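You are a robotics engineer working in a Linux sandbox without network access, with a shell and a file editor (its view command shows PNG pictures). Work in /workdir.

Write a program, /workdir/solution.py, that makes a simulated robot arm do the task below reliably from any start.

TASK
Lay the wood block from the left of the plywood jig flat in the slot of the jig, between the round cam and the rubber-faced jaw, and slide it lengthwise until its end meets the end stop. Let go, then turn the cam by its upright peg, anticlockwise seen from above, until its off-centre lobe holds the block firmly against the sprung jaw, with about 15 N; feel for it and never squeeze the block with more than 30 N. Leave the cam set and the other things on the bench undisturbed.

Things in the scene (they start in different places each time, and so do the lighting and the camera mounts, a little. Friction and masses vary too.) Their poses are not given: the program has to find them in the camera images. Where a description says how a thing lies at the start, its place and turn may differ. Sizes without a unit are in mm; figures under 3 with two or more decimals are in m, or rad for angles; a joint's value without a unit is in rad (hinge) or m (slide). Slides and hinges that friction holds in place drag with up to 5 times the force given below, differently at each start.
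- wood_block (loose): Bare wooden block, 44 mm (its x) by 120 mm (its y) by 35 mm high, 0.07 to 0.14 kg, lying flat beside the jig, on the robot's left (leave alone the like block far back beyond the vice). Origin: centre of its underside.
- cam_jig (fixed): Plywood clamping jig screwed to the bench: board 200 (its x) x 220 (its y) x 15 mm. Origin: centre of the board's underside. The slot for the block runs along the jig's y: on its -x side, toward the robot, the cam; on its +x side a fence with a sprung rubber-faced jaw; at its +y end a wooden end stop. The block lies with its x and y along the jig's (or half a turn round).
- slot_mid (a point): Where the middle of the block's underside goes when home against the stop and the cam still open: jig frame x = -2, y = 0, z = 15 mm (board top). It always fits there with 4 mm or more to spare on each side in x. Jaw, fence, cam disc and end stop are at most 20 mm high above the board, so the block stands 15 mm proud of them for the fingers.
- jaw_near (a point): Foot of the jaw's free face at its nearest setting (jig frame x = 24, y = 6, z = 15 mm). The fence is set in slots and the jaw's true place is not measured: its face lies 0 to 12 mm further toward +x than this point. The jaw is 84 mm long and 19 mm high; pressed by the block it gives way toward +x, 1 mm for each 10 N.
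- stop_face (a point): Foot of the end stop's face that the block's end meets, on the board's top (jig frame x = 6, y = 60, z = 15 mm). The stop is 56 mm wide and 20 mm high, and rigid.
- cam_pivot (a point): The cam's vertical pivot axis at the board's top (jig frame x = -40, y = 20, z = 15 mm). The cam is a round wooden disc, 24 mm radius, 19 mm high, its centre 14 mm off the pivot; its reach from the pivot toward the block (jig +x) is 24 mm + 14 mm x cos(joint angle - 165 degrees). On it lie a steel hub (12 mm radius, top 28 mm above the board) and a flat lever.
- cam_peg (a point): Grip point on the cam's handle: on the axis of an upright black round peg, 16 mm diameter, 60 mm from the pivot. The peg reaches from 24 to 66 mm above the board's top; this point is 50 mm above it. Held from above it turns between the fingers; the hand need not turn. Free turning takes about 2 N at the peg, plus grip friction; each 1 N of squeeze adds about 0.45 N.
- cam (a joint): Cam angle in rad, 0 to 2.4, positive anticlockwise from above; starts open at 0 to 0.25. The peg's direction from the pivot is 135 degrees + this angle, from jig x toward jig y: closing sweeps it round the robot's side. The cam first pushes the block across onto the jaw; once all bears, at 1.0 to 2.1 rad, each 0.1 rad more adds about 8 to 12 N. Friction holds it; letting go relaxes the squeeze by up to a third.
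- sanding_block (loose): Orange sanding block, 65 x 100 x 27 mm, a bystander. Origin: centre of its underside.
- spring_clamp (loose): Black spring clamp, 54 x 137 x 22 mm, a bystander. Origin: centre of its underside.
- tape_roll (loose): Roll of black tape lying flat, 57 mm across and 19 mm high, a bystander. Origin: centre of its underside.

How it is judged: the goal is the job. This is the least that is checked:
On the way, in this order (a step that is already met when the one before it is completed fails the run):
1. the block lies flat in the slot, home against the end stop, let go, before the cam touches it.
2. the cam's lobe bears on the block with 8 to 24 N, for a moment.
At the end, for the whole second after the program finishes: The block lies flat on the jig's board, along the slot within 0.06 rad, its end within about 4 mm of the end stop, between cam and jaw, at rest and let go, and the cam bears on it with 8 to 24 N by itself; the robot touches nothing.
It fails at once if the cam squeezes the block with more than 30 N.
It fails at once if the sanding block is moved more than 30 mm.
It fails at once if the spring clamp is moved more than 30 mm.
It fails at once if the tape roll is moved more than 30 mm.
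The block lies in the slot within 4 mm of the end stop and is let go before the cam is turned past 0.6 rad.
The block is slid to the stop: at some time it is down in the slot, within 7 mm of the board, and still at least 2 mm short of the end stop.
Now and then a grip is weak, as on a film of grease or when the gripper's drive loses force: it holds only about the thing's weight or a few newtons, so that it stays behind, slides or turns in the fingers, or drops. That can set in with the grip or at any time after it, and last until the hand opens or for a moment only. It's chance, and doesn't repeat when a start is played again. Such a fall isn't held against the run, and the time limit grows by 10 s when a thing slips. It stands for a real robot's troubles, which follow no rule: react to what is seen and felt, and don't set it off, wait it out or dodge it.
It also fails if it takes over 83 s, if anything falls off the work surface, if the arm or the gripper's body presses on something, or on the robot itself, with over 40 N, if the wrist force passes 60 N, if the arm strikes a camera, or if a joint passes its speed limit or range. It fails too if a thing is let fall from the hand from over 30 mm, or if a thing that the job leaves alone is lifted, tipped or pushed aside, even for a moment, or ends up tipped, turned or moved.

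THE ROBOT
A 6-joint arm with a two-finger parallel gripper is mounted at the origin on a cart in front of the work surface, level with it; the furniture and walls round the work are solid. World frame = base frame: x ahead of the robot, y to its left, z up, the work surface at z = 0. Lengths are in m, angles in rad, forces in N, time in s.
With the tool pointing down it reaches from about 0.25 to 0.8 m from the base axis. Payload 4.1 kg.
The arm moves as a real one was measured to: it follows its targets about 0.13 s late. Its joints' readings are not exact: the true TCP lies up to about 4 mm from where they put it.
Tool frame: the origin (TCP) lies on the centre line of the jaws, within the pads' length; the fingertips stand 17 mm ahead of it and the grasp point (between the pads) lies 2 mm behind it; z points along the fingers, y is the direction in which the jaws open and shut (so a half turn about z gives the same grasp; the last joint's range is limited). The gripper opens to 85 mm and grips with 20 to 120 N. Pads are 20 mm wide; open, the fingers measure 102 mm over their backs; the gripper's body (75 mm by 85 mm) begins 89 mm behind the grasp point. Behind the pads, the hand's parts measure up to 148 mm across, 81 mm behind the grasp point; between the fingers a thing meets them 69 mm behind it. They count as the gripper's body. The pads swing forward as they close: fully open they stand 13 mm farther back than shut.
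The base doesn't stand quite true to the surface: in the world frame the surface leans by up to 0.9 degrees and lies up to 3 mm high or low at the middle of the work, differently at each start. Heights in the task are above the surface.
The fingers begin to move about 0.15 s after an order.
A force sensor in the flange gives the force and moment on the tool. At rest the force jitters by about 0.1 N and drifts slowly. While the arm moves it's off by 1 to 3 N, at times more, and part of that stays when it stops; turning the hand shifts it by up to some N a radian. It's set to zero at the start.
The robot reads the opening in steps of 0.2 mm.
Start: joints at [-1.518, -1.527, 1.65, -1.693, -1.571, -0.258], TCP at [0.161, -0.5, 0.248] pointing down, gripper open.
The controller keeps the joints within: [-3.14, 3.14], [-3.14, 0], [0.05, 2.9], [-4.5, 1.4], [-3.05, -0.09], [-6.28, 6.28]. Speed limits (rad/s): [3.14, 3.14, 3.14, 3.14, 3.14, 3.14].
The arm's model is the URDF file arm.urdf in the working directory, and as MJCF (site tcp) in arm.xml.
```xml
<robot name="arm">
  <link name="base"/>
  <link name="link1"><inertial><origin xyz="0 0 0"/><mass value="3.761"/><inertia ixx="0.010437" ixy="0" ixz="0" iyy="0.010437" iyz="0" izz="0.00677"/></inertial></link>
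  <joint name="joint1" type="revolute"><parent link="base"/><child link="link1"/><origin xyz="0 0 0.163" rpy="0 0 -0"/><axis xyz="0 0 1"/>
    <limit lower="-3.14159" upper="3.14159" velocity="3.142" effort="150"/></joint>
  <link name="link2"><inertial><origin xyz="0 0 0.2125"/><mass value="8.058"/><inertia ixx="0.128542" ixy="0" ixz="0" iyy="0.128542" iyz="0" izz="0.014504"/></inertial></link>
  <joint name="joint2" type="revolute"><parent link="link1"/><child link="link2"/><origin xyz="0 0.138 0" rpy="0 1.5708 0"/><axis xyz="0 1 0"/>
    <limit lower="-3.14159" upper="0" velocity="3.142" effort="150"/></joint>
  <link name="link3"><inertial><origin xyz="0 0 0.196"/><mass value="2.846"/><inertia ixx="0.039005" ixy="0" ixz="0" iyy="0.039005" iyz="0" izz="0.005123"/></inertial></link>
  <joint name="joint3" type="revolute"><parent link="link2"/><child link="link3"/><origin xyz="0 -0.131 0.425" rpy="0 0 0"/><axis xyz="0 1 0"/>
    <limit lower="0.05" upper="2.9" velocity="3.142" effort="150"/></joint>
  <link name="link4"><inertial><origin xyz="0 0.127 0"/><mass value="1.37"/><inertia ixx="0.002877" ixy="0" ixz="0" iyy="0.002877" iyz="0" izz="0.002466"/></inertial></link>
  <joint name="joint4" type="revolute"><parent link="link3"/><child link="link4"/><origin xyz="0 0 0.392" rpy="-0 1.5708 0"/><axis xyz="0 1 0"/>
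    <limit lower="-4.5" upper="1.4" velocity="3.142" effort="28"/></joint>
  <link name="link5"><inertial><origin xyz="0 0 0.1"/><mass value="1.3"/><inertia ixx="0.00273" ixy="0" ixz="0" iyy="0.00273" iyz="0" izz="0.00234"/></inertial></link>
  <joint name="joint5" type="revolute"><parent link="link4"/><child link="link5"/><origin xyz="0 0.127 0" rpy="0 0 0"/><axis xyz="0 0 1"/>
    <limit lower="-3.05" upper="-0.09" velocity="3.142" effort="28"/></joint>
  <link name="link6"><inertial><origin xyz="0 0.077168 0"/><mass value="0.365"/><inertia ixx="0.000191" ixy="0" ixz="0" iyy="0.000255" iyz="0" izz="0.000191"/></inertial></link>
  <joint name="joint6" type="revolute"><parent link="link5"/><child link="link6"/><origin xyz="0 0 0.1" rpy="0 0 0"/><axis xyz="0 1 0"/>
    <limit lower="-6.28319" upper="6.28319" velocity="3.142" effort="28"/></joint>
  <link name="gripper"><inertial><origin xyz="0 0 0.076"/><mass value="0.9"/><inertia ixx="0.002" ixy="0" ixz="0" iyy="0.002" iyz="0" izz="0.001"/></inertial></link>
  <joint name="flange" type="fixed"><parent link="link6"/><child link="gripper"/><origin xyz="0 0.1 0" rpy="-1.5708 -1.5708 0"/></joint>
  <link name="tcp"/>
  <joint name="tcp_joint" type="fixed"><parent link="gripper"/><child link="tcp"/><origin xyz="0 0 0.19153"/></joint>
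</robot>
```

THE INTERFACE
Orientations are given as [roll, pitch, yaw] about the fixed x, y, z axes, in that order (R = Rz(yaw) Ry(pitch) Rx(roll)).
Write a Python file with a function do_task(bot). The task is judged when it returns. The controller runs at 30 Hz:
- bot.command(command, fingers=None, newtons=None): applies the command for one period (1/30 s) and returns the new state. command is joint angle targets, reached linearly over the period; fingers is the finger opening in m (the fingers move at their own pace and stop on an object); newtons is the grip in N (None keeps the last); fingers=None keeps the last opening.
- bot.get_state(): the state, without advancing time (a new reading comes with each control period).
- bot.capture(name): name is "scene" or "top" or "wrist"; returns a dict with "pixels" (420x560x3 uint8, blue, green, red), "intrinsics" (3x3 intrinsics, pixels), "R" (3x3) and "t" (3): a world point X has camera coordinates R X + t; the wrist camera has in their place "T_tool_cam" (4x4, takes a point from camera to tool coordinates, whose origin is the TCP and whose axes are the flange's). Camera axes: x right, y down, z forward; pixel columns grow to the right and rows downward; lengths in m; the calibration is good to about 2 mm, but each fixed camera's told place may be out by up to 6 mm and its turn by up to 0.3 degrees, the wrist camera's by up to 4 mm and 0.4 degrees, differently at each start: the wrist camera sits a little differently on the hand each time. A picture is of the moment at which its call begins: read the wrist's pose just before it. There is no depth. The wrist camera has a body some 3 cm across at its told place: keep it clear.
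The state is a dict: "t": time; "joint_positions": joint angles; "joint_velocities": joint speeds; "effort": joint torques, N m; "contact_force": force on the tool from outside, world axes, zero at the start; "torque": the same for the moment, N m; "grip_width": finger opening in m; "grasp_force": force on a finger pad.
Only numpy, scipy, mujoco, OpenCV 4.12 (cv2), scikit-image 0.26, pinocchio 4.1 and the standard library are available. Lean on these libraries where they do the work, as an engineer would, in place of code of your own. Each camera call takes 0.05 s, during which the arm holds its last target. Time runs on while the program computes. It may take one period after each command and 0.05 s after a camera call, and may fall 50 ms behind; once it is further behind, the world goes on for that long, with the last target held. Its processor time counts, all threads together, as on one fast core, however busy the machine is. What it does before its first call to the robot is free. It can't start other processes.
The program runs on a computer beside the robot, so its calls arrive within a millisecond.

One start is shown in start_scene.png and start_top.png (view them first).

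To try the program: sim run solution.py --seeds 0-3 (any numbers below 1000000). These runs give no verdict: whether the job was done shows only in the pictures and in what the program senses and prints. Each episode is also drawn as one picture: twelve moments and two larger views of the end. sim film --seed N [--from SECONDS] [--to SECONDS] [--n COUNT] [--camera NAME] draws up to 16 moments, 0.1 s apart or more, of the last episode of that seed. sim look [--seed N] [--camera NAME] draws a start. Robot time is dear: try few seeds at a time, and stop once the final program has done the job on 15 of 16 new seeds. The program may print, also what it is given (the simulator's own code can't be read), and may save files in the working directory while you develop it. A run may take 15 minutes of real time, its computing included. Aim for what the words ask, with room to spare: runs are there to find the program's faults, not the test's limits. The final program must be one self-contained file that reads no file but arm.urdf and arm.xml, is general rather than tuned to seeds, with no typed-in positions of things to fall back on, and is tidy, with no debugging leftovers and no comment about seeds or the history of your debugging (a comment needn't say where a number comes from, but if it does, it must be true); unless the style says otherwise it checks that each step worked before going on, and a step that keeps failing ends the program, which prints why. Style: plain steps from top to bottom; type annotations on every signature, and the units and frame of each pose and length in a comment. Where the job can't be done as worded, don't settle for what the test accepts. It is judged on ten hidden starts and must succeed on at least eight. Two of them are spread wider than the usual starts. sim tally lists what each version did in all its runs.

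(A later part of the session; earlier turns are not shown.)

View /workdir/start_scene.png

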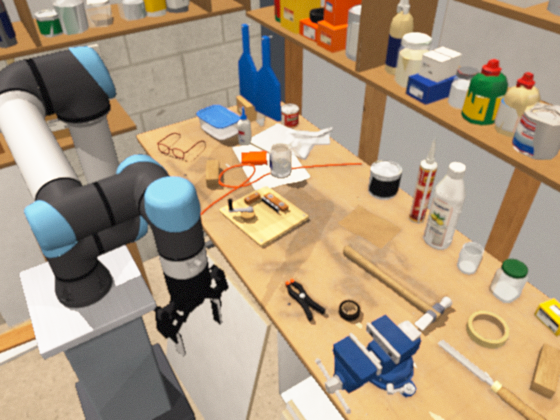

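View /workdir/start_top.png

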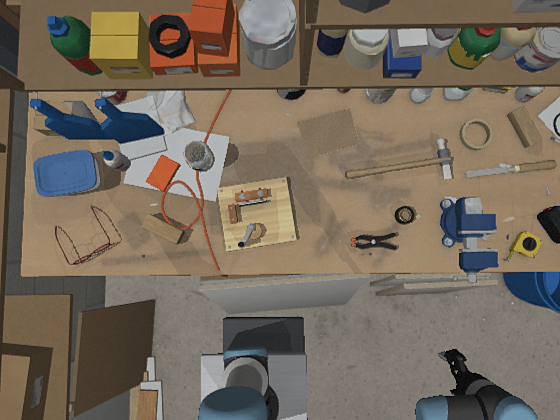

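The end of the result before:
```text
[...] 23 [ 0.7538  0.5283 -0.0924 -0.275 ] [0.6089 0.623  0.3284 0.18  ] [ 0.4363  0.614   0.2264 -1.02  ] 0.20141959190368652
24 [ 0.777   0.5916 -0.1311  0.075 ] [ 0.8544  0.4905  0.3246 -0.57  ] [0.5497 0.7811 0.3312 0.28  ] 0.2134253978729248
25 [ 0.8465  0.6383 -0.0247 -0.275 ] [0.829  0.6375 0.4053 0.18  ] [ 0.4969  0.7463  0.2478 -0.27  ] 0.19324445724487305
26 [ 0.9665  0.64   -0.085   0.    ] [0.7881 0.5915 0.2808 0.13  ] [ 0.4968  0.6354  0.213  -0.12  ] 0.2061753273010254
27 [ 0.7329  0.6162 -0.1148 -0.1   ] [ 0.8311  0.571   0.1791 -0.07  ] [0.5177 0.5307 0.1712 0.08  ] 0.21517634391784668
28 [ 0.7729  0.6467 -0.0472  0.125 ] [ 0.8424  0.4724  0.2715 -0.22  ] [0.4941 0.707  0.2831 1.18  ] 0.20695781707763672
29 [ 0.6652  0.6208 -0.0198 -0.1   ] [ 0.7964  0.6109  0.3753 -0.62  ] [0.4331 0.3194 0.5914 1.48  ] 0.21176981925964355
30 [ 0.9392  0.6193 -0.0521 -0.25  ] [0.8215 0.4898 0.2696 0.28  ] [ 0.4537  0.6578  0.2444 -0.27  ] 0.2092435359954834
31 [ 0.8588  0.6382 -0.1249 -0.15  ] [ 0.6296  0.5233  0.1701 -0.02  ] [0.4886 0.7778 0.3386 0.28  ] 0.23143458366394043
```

```bash
cd /workdir; cat dev/base.py > dev/p1.py; cat >> dev/p1.py <<'E'
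def do_task(bot):
    q=bot.get_state()['joint_positions'].copy();T=fk(q);cur=np.r_[T[:3,3],np.arctan2(T[1,0],T[0,0])]
    out={'top':bot.capture('top'),'scene':bot.capture('scene')};c=out['top'];log=[]
    j=rects(c,.015,(.3,.9,-.3,.35),(.2,.22),np.arange(-.7,.7,.025),.0025)[0]
    b=rects(c,.035,(.3,.85,j[2]+.08,.65),(.044,.12),np.arange(-1.57,1.57,.05),.002)[0]
    def move(g,T,f=None):
        nonlocal q,cur
        n=int(T*30)
        for i in range(1,n+1+12):
            s=min(i/n,1);s=s**3*(10-15*s+6*s*s);p=cur+(g-cur)*s;q=ik(p[:3],p[3],q);log.append(bot.command(q,f))
        cur=np.array(g)
    def shot(n):
        s=bot.get_state();c=bot.capture('wrist');c['T']=fk(s['joint_positions']);out[n]=c
        print(n,c['T'][:3,3]-cur[:3],s['contact_force'])
    def at(o,z,yaw,back): return np.array([o[1]-back*np.cos(yaw),o[2]-back*np.sin(yaw),z,yaw])
    move(np.array([.35,-.25,.3,-1]),1.5)
    move(at(j,.2,j[3]-np.pi/2,.03),1.6);shot('j0')
    move(at(j,.2,j[3],.03),1.5);shot('j1')
    move(at(j,.2,j[3]+np.pi/2,.03),1.5);shot('j2')
    move(at(j,.11,j[3]+np.pi/2,.03),1.);shot('j3')
    move(at(j,.11,j[3]-np.pi/2,.03),2.5);shot('j4')
    move(at(b,.2,b[3]-np.pi/2,.03),1.5);shot('b0')
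    move(at(b,.11,b[3]-np.pi/2,.03),1.);shot('b1')
    move(cur,.6,0.044);shot('b2')
    move(cur,.6,0.0);shot('b3')
    out['j']=j;out['b']=b;out['log']=log
    pickle.dump(out,open('data/a_%d.pk'%int(j[1]*1e4),'wb'))
E
sim run dev/p1.py --seeds 3,23,4; ls data
```

```text
seed 3: ran (19.3 s, 0.15 s of it while the program computed)
  peaks (forces smoothed over 0.04 s; joint_speed as a share of its limit): {'wrist_N': 0.99, 'joint_speed': 0.76}
  printed:
    j0 [-0. -0. -0.] [ 0.0279 -0.6407 -0.2452]
    j1 [ 0. -0.  0.] [-1.7661  0.2999 -0.3745]
    j2 [ 0. -0.  0.] [-3.0561 -2.0778 -0.3677]
    j3 [-0.  0. -0.] [-3.0729 -2.5169  0.178 ]
    j4 [-0.  0. -0.] [ 0.2269 -1.1473 -0.3438]
    b0 [-0. -0. -0.] [ 0.3869 -1.5968 -0.7466]
    b1 [-0. -0. -0.] [ 0.6442 -1.0745  0.1686]
    b2 [ 0. -0. -0.] [ 0.8458 -1.2519  0.1001]
    b3 [ 0. -0. -0.] [ 0.5911 -1.0832  0.0904]
seed 23: ran (19.33 s, 0.18 s of it while the program computed)
  peaks (forces smoothed over 0.04 s; joint_speed as a share of its limit): {'wrist_N': 1.37, 'joint_speed': 0.76}
  printed:
    j0 [-0.  0. -0.] [-0.2102 -3.7838  0.3275]
    j1 [0. 0. 0.] [-4.7381  5.3863 -0.0698]
    j2 [-0. -0. -0.] [-13.5681   0.5802   0.0662]
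    j3 [-0. -0.  0.] [-13.4878   0.2728   0.4046]
    j4 [-0.  0. -0.] [ 0.0916 -3.8575 -0.2614]
    b0 [-0. -0. -0.] [ 0.0937 -0.6075 -0.2591]
    b1 [ 0. -0.  0.] [-0.2096 -0.302   0.5116]
    b2 [ 0. -0.  0.] [-0.1629 -0.2125  0.4045]
    b3 [ 0. -0. -0.] [-0.2298 -0.4651  0.384 ]
seed 4: ran (19.37 s, 0.22 s of it while the program computed)
  peaks (forces smoothed over 0.04 s; joint_speed as a share of its limit): {'wrist_N': 1.28, 'joint_speed': 0.76}
  printed:
    j0 [-0.  0. -0.] [-0.8341  2.2262  0.0889]
    j1 [-0. -0.  0.] [ 4.3481 -1.2888 -0.1114]
    j2 [ 0. -0. -0.] [ 8.3118  3.3825 -0.2326]
    j3 [-0. -0.  0.] [7.9704 2.5721 0.5943]
    j4 [-0. -0. -0.] [-0.604   2.2045 -0.1721]
    b0 [-0. -0. -0.] [ 0.0228  0.5781 -0.1418]
    b1 [-0. -0. -0.] [-0.176   0.7403  0.5313]
    b2 [0. 0. 0.] [-0.4646  0.8262  0.7104]
    b3 [-0. -0. -0.] [-0.2179  0.9571  0.5891]
seed 3 drawn, picture: /workdir/pics/film_4_3.png
seed 4 drawn, picture: /workdir/pics/film_4_4.png
seed 23 drawn, picture: /workdir/pics/film_4_23.png
3 run
a_5720.pk
a_6195.pk
a_6672.pk
```

```bash
cd /workdir; python3 -c "
import cv2,numpy as np,pickle,glob
for k,f in enumerate(sorted(glob.glob('data/a_*'))):
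    o=pickle.load(open(f,'rb'));print(o['j'],o['j0']['T_tool_cam'],o['j0']['intrinsics'])
    c=[o[n]['pixels'] for n in 'j0 j1 j2 j3 j4 b0 b1 b2 b3'.split()]
    cv2.imwrite(f'm{k}.png',np.vstack([np.hstack(c[i:i+3]) for i in range(0,9,3)]))"
```

View /workdir/m0.png

View /workdir/m1.png

```text
(0.889289140701294, np.float64(0.5720991329205666), np.float64(-0.018947823319412638), np.float64(0.05000000000000071)) [[ 4.40773664e-04 -9.74847517e-01 -2.22872438e-01  6.69905169e-02]
 [ 9.99999852e-01  3.58774053e-04  4.08411218e-04 -1.21325799e-02]
 [-3.18177814e-04 -2.22872585e-01  9.74847531e-01 -1.71412495e-01]
 [ 0.00000000e+00  0.00000000e+00  0.00000000e+00  1.00000000e+00]] [[412.94553022   0.         282.95253102]
 [  0.         412.94553022 201.59361891]
 [  0.           0.           1.        ]]
(0.9353314638137817, np.float64(0.6195429189025399), np.float64(-0.05894453924394738), np.float64(-0.22499999999999953)) [[ 4.40773664e-04 -9.74847517e-01 -2.22872438e-01  6.69923814e-02]
 [ 9.99999852e-01  3.58774053e-04  4.08411218e-04 -1.21347394e-02]
 [-3.18177814e-04 -2.22872585e-01  9.74847531e-01 -1.71410189e-01]
 [ 0.00000000e+00  0.00000000e+00  0.00000000e+00  1.00000000e+00]] [[412.94553022   0.         282.95253102]
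 [  0.         412.94553022 201.59361891]
 [  0.           0.           1.        ]]
(0.8915634751319885, np.float64(0.667255821879334), np.float64(-0.04631758825116861), np.float64(-0.24999999999999956)) [[ 4.40773664e-04 -9.74847517e-01 -2.22872438e-01  6.69884004e-02]
 [ 9.99999852e-01  3.58774053e-04  4.08411218e-04 -1.21308277e-02]
 [-3.18177814e-04 -2.22872585e-01  9.74847531e-01 -1.71411418e-01]
 [ 0.00000000e+00  0.00000000e+00  0.00000000e+00  1.00000000e+00]] [[412.94553022   0.         282.95253102]
 [  0.         412.94553022 201.59361891]
 [  0.           0.           1.        ]]
```

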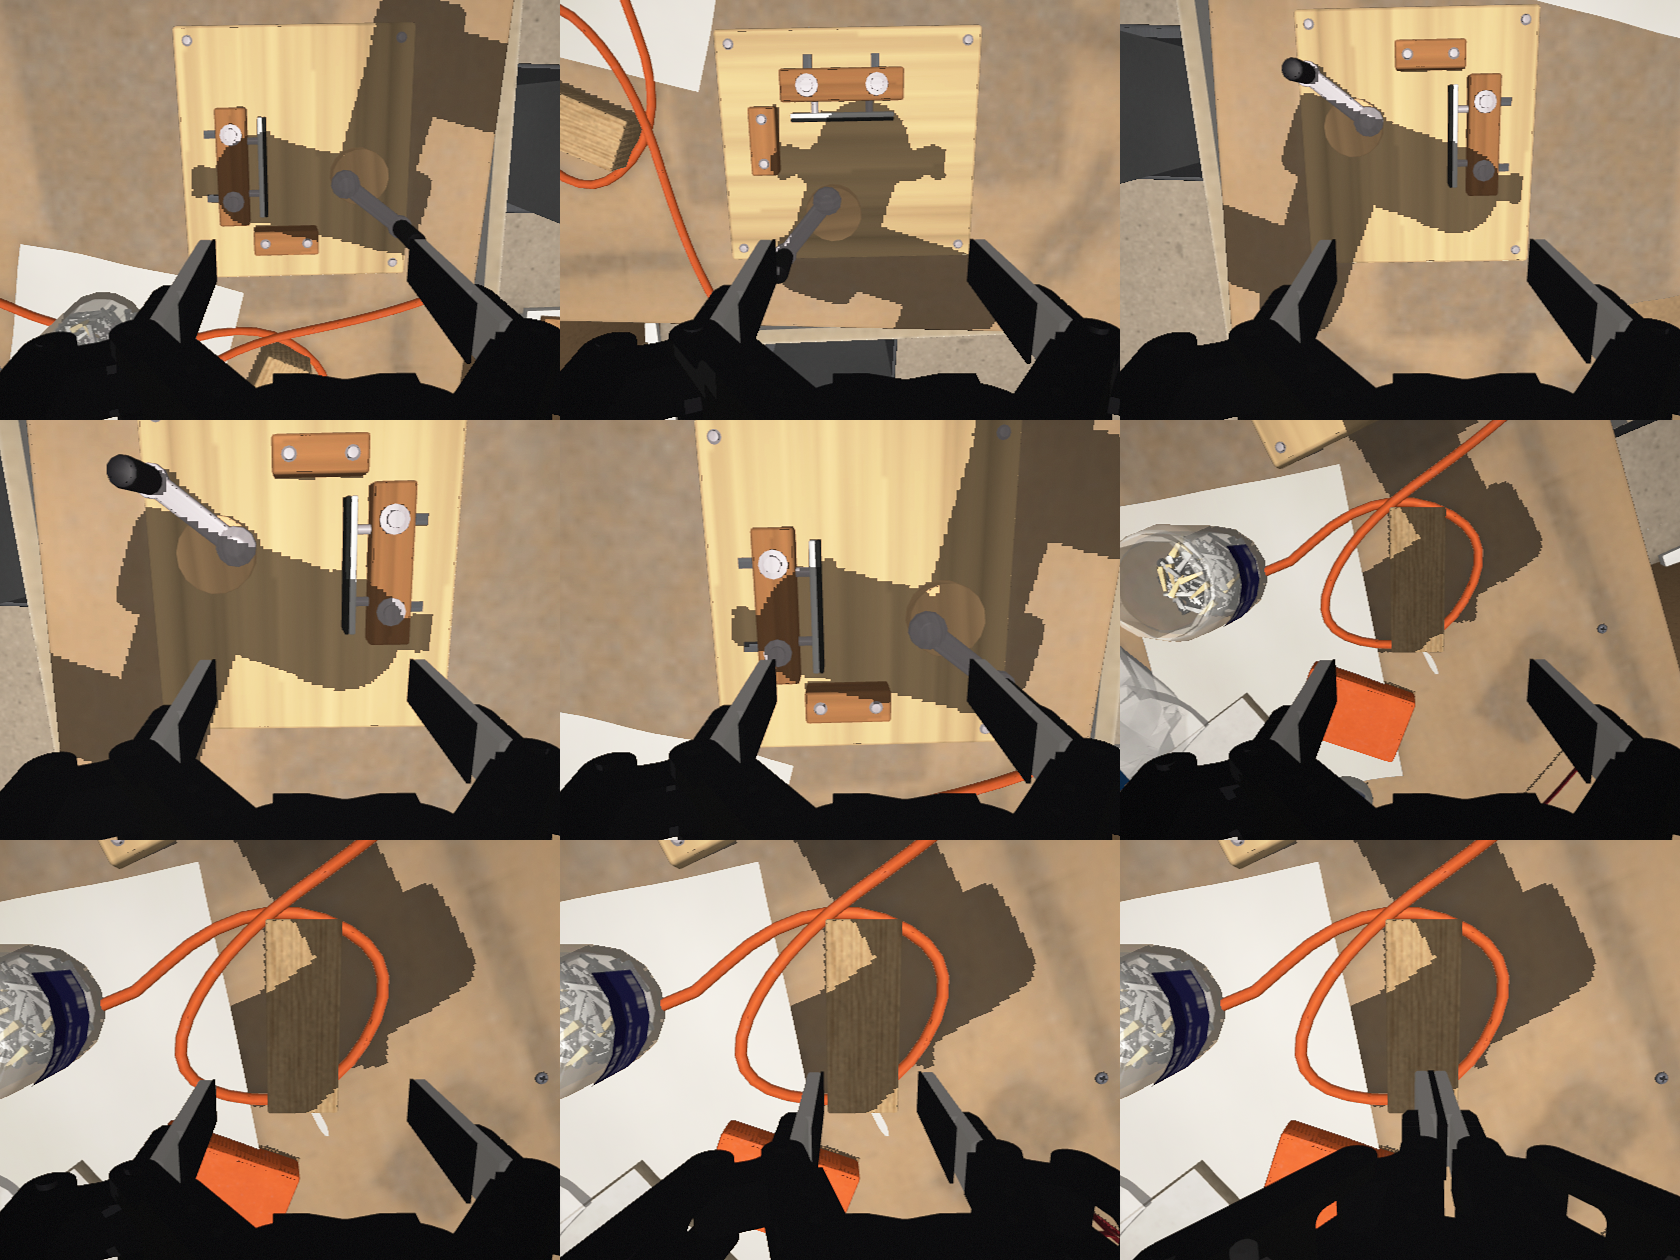

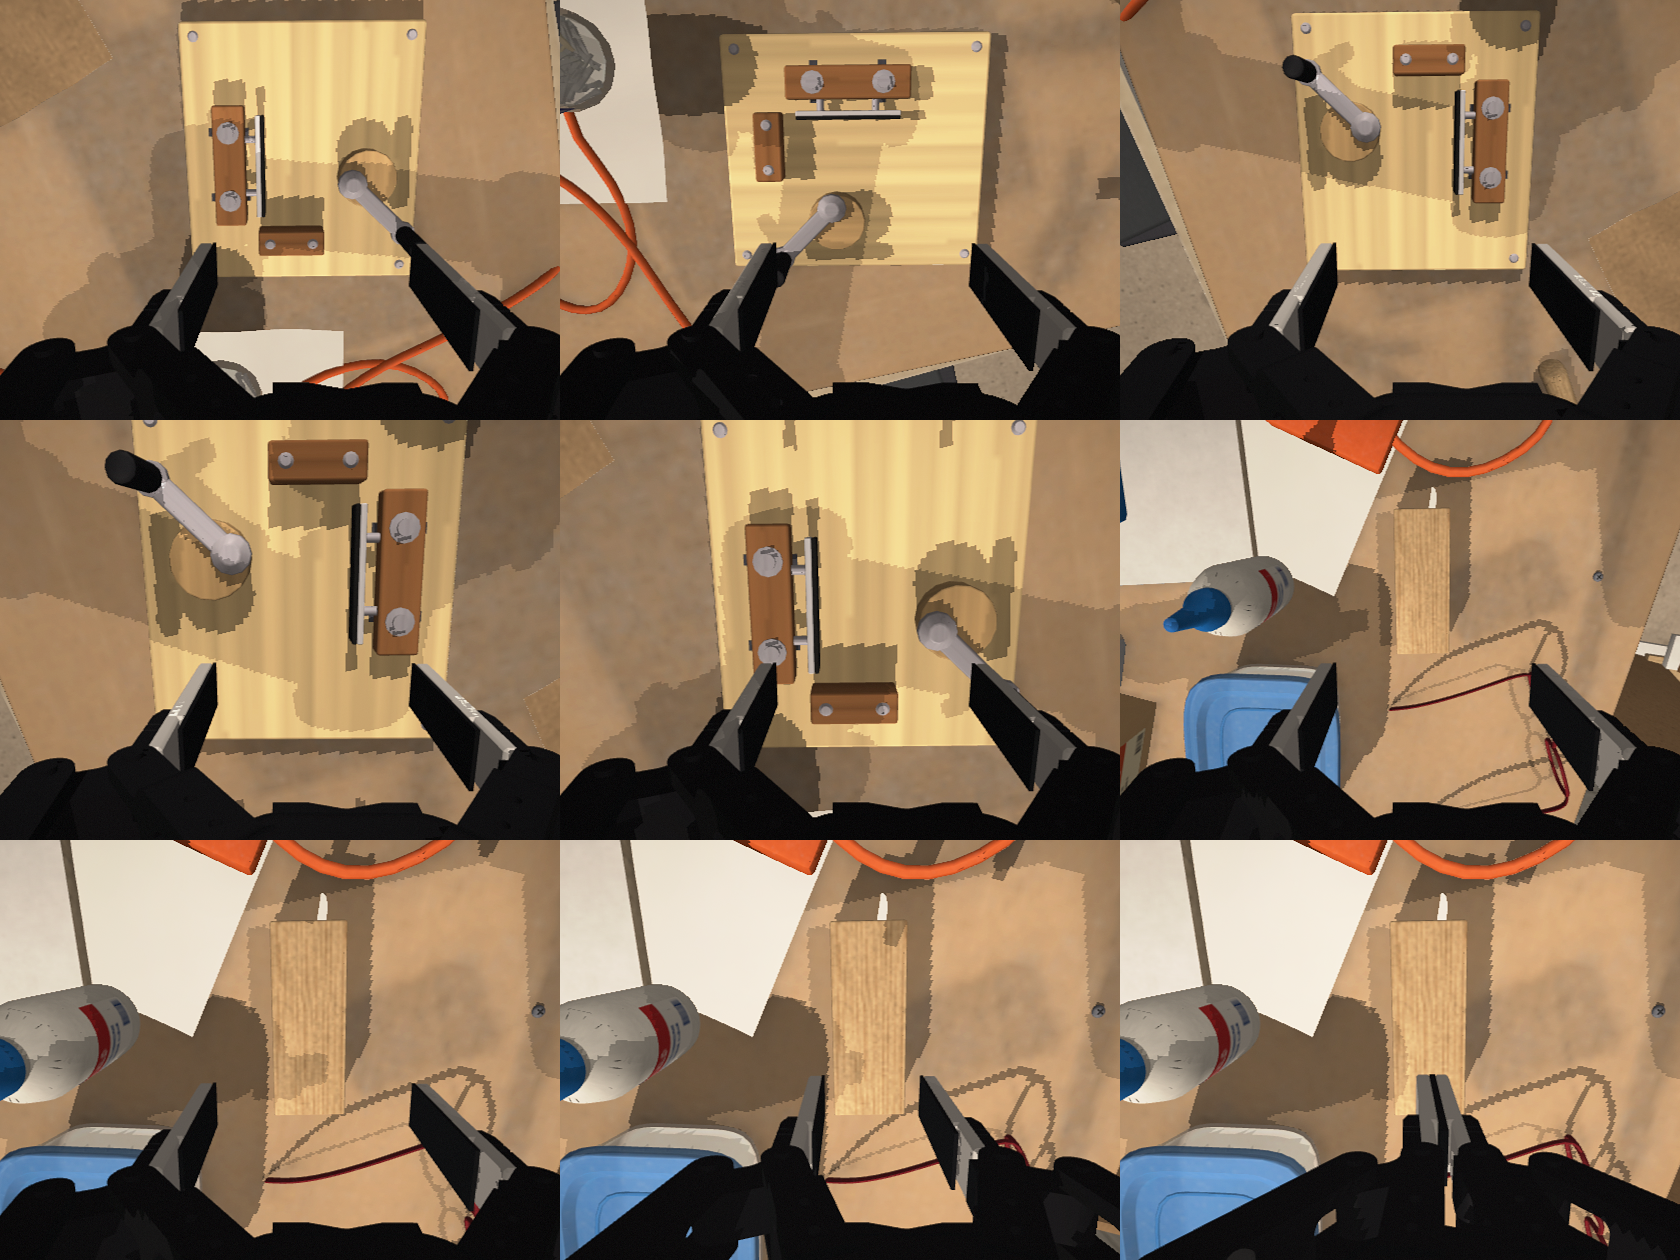

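```bash
cd /workdir; cat > dev/t2.py <<'E'
exec(open('dev/base.py').read())
import glob
rows=[]
for f in sorted(glob.glob('data/a_*')):
    o=pickle.load(open(f,'rb'));r=[]
    for n in ('j0','j2','j3','b1'):
        im=cv2.GaussianBlur(o[n]['pixels'].astype(np.float32),(0,0),.6)+4
        g=np.log(im[...,2]/im[...,0]) if n!='b1' else (np.log(im[...,1])*2-np.log(im[...,0])*.8-1.2*np.log(im[...,2]))*4+.4
        r.append(np.clip(g*200+50,0,255).astype(np.uint8))
    rows.append(np.hstack(r))
cv2.imwrite('m.png',np.vstack(rows))
try:
    import matplotlib;print('mpl')
except Exception as e:print(e)
o=pickle.load(open('data/a_6195.pk','rb'))
for s in o['log'][60:330:6]:print('%.2f'%s['t'],s['contact_force'],s['torque'],np.abs(s['joint_velocities']).max().round(2))
E
python3 dev/t2.py
```

View /workdir/m.png

```text
No module named 'matplotlib'
2.32 [-1.089   1.2963 -0.1717] [-0.0226  0.0216  0.062 ] 0.03
2.52 [-1.1853  1.3016  0.1656] [-0.0672  0.089   0.0614] 0.45
2.72 [-1.3638  0.5877  1.1168] [-0.0822  0.0895  0.0502] 1.12
2.92 [0.5963 0.2911 0.206 ] [-0.0467  0.0637  0.0126] 1.61
3.12 [ 0.0182 -1.5261  0.9856] [ 0.0029 -0.0073 -0.0396] 1.67
3.32 [ 0.001  -1.2949  1.0177] [ 0.0607 -0.0801 -0.0716] 1.34
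3.52 [ 0.7647 -2.8182 -0.2134] [ 0.0942 -0.1191 -0.108 ] 0.79
3.72 [-0.0617 -3.133  -0.052 ] [ 0.0795 -0.0896 -0.1289] 0.26
3.92 [-0.4115 -3.8705  0.1033] [ 0.0285 -0.0132 -0.1328] 0.02
4.12 [-0.2307 -3.796   0.4454] [ 0.0141 -0.     -0.1286] 0.0
4.37 [-0.4358 -3.6801  0.2888] [ 0.0164 -0.0127 -0.1271] 0.04
4.57 [-0.1933 -3.2412  0.5159] [ 0.0212 -0.0168 -0.1107] 0.52
4.77 [ 0.7739 -1.856   0.6109] [ 0.0231 -0.0145 -0.0685] 1.29
4.97 [0.5995 0.6819 0.3618] [-0.0014  0.008   0.0191] 1.86
5.17 [-1.3885  2.7337 -0.1816] [-0.0212 -0.0017  0.0982] 1.95
5.37 [-2.8154  4.9736 -0.444 ] [-0.0374  0.0094  0.1667] 1.51
5.57 [-4.3144  5.0847 -0.237 ] [-0.0355  0.0029  0.2062] 0.75
5.77 [-4.7111  5.7861  0.2005] [-0.0312 -0.0152  0.2101] 0.13
5.97 [-4.4397  5.7489 -0.1167] [-0.0275 -0.0191  0.2155] 0.01
6.22 [-4.5149  5.5548 -0.0481] [-0.0299 -0.0214  0.213 ] 0.0
6.42 [-4.5067  5.4552  0.1063] [-0.0158 -0.0123  0.2019] 0.21
6.62 [-5.9574  5.1399  0.1595] [-0.0165 -0.0128  0.226 ] 0.9
6.82 [-8.1547  5.4499 -0.0006] [-0.0202 -0.0244  0.2585] 1.62
7.02 [-10.3977   4.8264  -0.1214] [-0.0208 -0.0443  0.254 ] 1.96
7.22 [-11.6589   3.6146   0.2536] [-0.0246 -0.0632  0.2126] 1.78
7.42 [-12.5982   1.9714  -0.4932] [-0.0309 -0.0803  0.1667] 1.14
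7.62 [-13.0049   0.9036   0.3655] [-0.0164 -0.0777  0.1392] 0.39
7.82 [-13.354    0.616   -0.0397] [-0.0015 -0.0546  0.1296] 0.03
8.02 [-13.5929   0.6879   0.1556] [ 0.0021 -0.0563  0.1305] 0.0
8.27 [-13.2791   0.5123   0.2657] [ 0.007  -0.0536  0.137 ] 0.02
8.47 [-13.4799   0.4392   0.959 ] [ 0.0043 -0.0473  0.139 ] 0.2
8.67 [-12.942    0.6438   0.8442] [ 0.0091 -0.0494  0.1348] 0.37
8.87 [-13.8698   0.6637  -0.1034] [ 0.0039 -0.0498  0.1388] 0.35
9.07 [-13.146    0.2671  -0.3311] [ 0.0026 -0.0447  0.1459] 0.14
9.27 [-13.1982   0.1862   0.1848] [-0.0016 -0.052   0.1449] 0.01
9.47 [-13.5429   0.6046   0.2567] [ 0.0019 -0.0468  0.1408] 0.0
9.72 [-13.5514   0.128    0.5149] [ 0.0035 -0.0536  0.1431] 0.01
9.92 [-13.7982  -0.0475   0.4318] [-0.0005 -0.0422  0.1602] 0.26
10.12 [-13.0169   0.8338   0.2194] [-0.0078 -0.0498  0.1733] 0.76
10.32 [-12.2938   1.3964  -0.1725] [-0.024  -0.0587  0.2171] 1.33
10.52 [-10.5423   3.5804   0.2208] [-0.0191 -0.0464  0.2545] 1.86
10.72 [-9.0045  4.7514  0.2576] [-0.0288 -0.0428  0.2649] 2.23
10.92 [-5.7603  4.5729 -0.7735] [-0.0232 -0.0205  0.2306] 2.39
11.12 [-3.2531  2.6776 -0.4834] [-0.0178 -0.0075  0.1594] 2.31
11.32 [-1.1919  1.65    0.4373] [ 0.0012 -0.0058  0.0415] 2.0
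```

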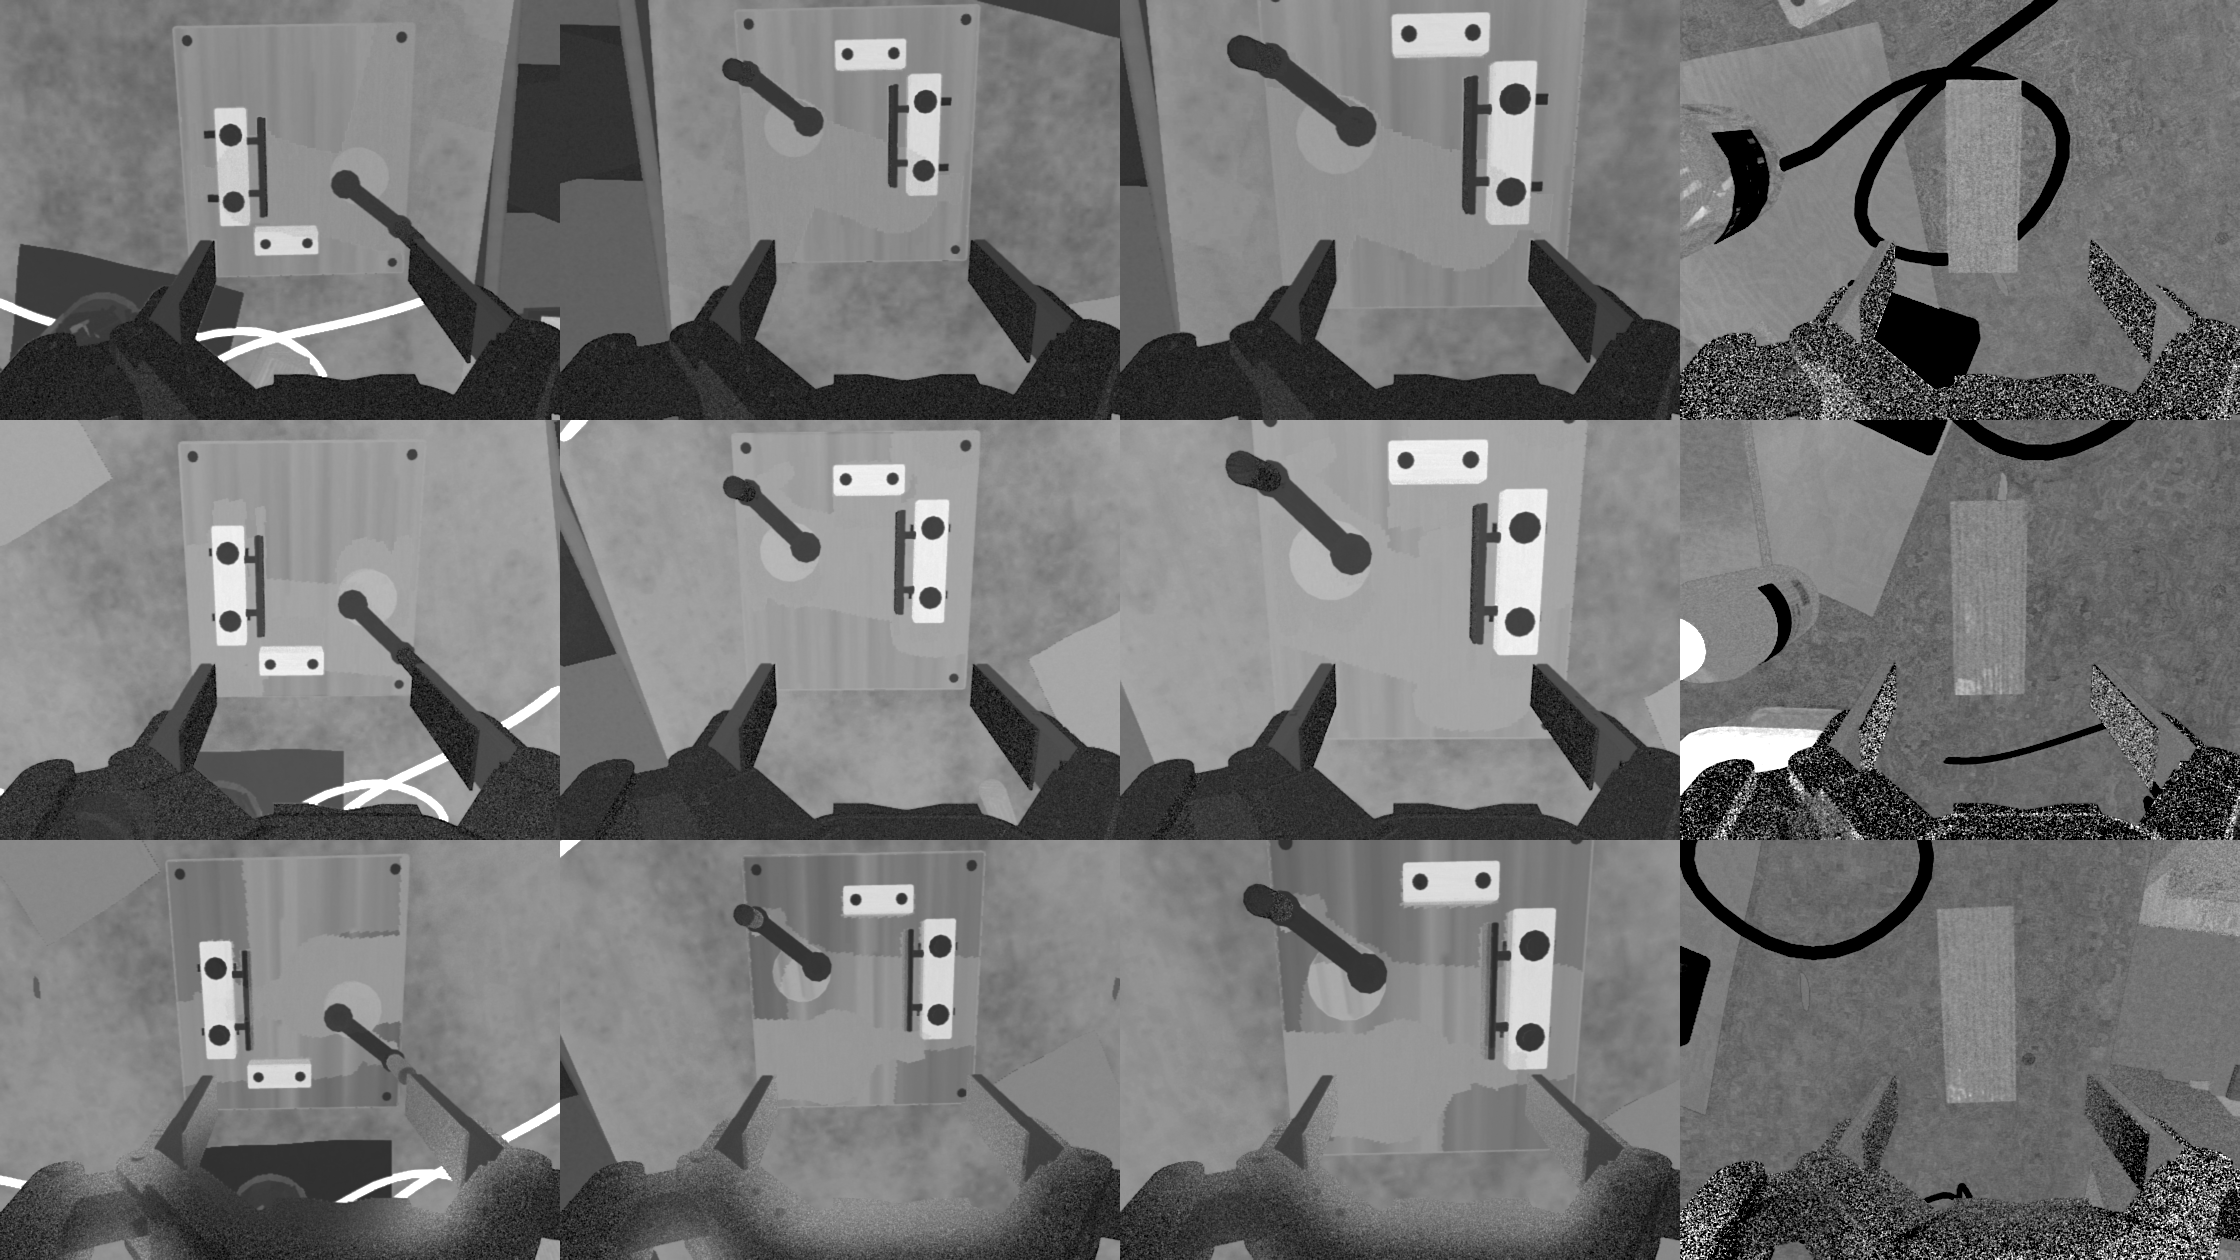

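```bash
cd /workdir; cat > dev/t3.py <<'E'
exec(open('dev/base.py').read())
import glob
from scipy.optimize import least_squares
from scipy.ndimage import map_coordinates
def P6(v):
    T=np.eye(4);T[:3,:3]=Rot.from_rotvec(v[3:]).as_matrix();T[:3,3]=v[:3];return T
def proj(c,X,mount=np.eye(4)):
    T=np.linalg.inv(c['T']@c['T_tool_cam']@mount);p=(X@T[:3,:3].T+T[:3,3])@c['intrinsics'].T;return p[:,:2]/p[:,2:]
L=np.array([[88,98,16],[88,-98,16],[-88,-98,16],[-88,98,16],[-10,71,36],[22,71,36],[50,34,38],[50,-22,38]])/1e3
def blobs(c):
    im=c['pixels'].astype(np.float32)+4;g=np.log(im[...,2]/im[...,0])
    g=cv2.GaussianBlur(g,(0,0),.6)
    cl=cv2.morphologyEx(g,cv2.MORPH_CLOSE,cv2.getStructuringElement(cv2.MORPH_ELLIPSE,(21,21)))
    mn=cv2.erode(g,np.ones((7,7)))
    m=((g<(cl+mn)/2)&(cl-g>.12)).astype(np.uint8)
    n,lab,st,ce=cv2.connectedComponentsWithStats(m)
    return np.array([ce[i] for i in range(1,n) if 30<st[i,4]<300 and .75<st[i,2]/st[i,3]<1.33 and st[i,4]>.62*st[i,2]*st[i,3]])
for f in sorted(glob.glob('data/a_*')):
    o=pickle.load(open(f,'rb'));j=o['j'];x0=np.r_[j[1],j[2],0,0,0,j[3]];J=P6(x0);obs=[]
    for n in ('j0','j1','j2','j3','j4'):
        b=blobs(o[n]);p=proj(o[n],L[:6]@J[:3,:3].T+J[:3,3])
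        for i,u in enumerate(p):
            d=np.linalg.norm(b-u,axis=1)
            if d.min()<18:obs.append((n,i,b[d.argmin()]))
        print(n,len(b),[k[1] for k in obs if k[0]==n])
    def LL(x):
        l=L[:6].copy();l[:4,0]=np.sign(l[:4,0])*(.088+x[12]);l[:4,1]=np.sign(l[:4,1])*(.098+x[13]);l[4:]+=x[14:20].reshape(2,3);return l
    def res(x):
        J=P6(x[:6]);X=LL(x)@J[:3,:3].T+J[:3,3]
        return np.r_[np.concatenate([proj(o[n],X[i:i+1],P6(x[6:12]))[0]-u for n,i,u in obs]),x[6:9]/.003*.2,x[9:12]/.005*.2]
    r=least_squares(res,np.r_[x0,np.zeros(14)],x_scale=.001,loss='soft_l1',f_scale=.5)
    print(r.x[:6],r.x[6:12]*1e3,'rms',r.fun[:-6].std(),np.abs(r.fun).max());print(LL(r.x)*1e3)
    J=P6(r.x[:6]);ims=[]
    for n,z in(('j2',.015),('j3',.034),('j3',.043),('j3',.081)):
        c=o[n];T=np.linalg.inv(c['T']@c['T_tool_cam']@P6(r.x[6:12]))@J
        im=rectify(dict(c,R=T[:3,:3],t=T[:3,3]),z,-.12,.12,-.12,.12,.0005)
        for a,b in(((-100,-110),(100,110)),((24,-36),(36,48)),((-22,60),(34,82))):cv2.rectangle(im,tuple(240+2*k for k in a),tuple(240+2*k for k in b),(0,255,0))
        cv2.circle(im,(160,280),24,(0,255,0));cv2.circle(im,(160,280),120,(0,255,0));ims.append(im[::-1])
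    cv2.imwrite(f[:-3].replace('a_','r_')+'.png',np.hstack(ims))
cv2.imwrite('m.png',np.vstack([cv2.imread(f) for f in sorted(glob.glob('data/r_*'))]))
E
python3 dev/t3.py
```

View /workdir/m.png

```text
j0 5 [1, 2, 3, 4, 5]
j1 7 [0, 1, 2, 3, 4, 5]
j2 8 [0, 1, 3, 4, 5]
j3 4 [4, 5]
j4 6 [1, 2, 3, 4, 5]
[ 0.5729 -0.0124 -0.0016  0.0062 -0.0098  0.0676] [-0.756   0.3544  0.0763 -0.4059  2.5315  0.6581] rms 0.3839231813035516 2.046431372197162
[[ 87.4218  97.5472  16.    ]
 [ 87.4218 -97.5472  16.    ]
 [-87.4218 -97.5472  16.    ]
 [-87.4218  97.5472  16.    ]
 [ -8.4644  71.1132  33.724 ]
 [ 27.5531  71.0768  34.1787]]
j0 5 [1, 2, 3, 4, 5]
j1 6 [0, 1, 2, 3, 4, 5]
j2 5 [0, 1, 3, 4, 5]
j3 2 [4, 5]
j4 4 [1, 2, 4, 5]
[ 0.6176 -0.0552  0.0028 -0.0051 -0.0019 -0.2157] [-0.6107 -0.2212 -0.0557  2.8298 -2.1665 -0.4353] rms 0.14266384181130698 0.3273975090817771
[[ 87.9011  97.8965  16.    ]
 [ 87.9011 -97.8965  16.    ]
 [-87.9011 -97.8965  16.    ]
 [-87.9011  97.8965  16.    ]
 [ -8.2839  71.1151  35.4003]
 [ 27.7787  71.1473  35.4038]]
j0 5 [1, 2, 3, 4, 5]
j1 7 [0, 1, 2, 3, 4, 5]
j2 5 [0, 1, 3, 4, 5]
j3 3 [4]
j4 5 [1, 3, 4, 5]
[ 0.6741 -0.0465 -0.0051 -0.001   0.0072 -0.2299] [-0.6671  1.3444  0.3006  0.638   1.6374  0.4904] rms 0.1585494621741162 0.5259230981057499
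[[ 88.1294  98.0899  16.    ]
 [ 88.1294 -98.0899  16.    ]
 [-88.1294 -98.0899  16.    ]
 [-88.1294  98.0899  16.    ]
 [ -8.0273  71.2643  35.1435]
 [ 28.0403  71.1213  35.5843]]
```

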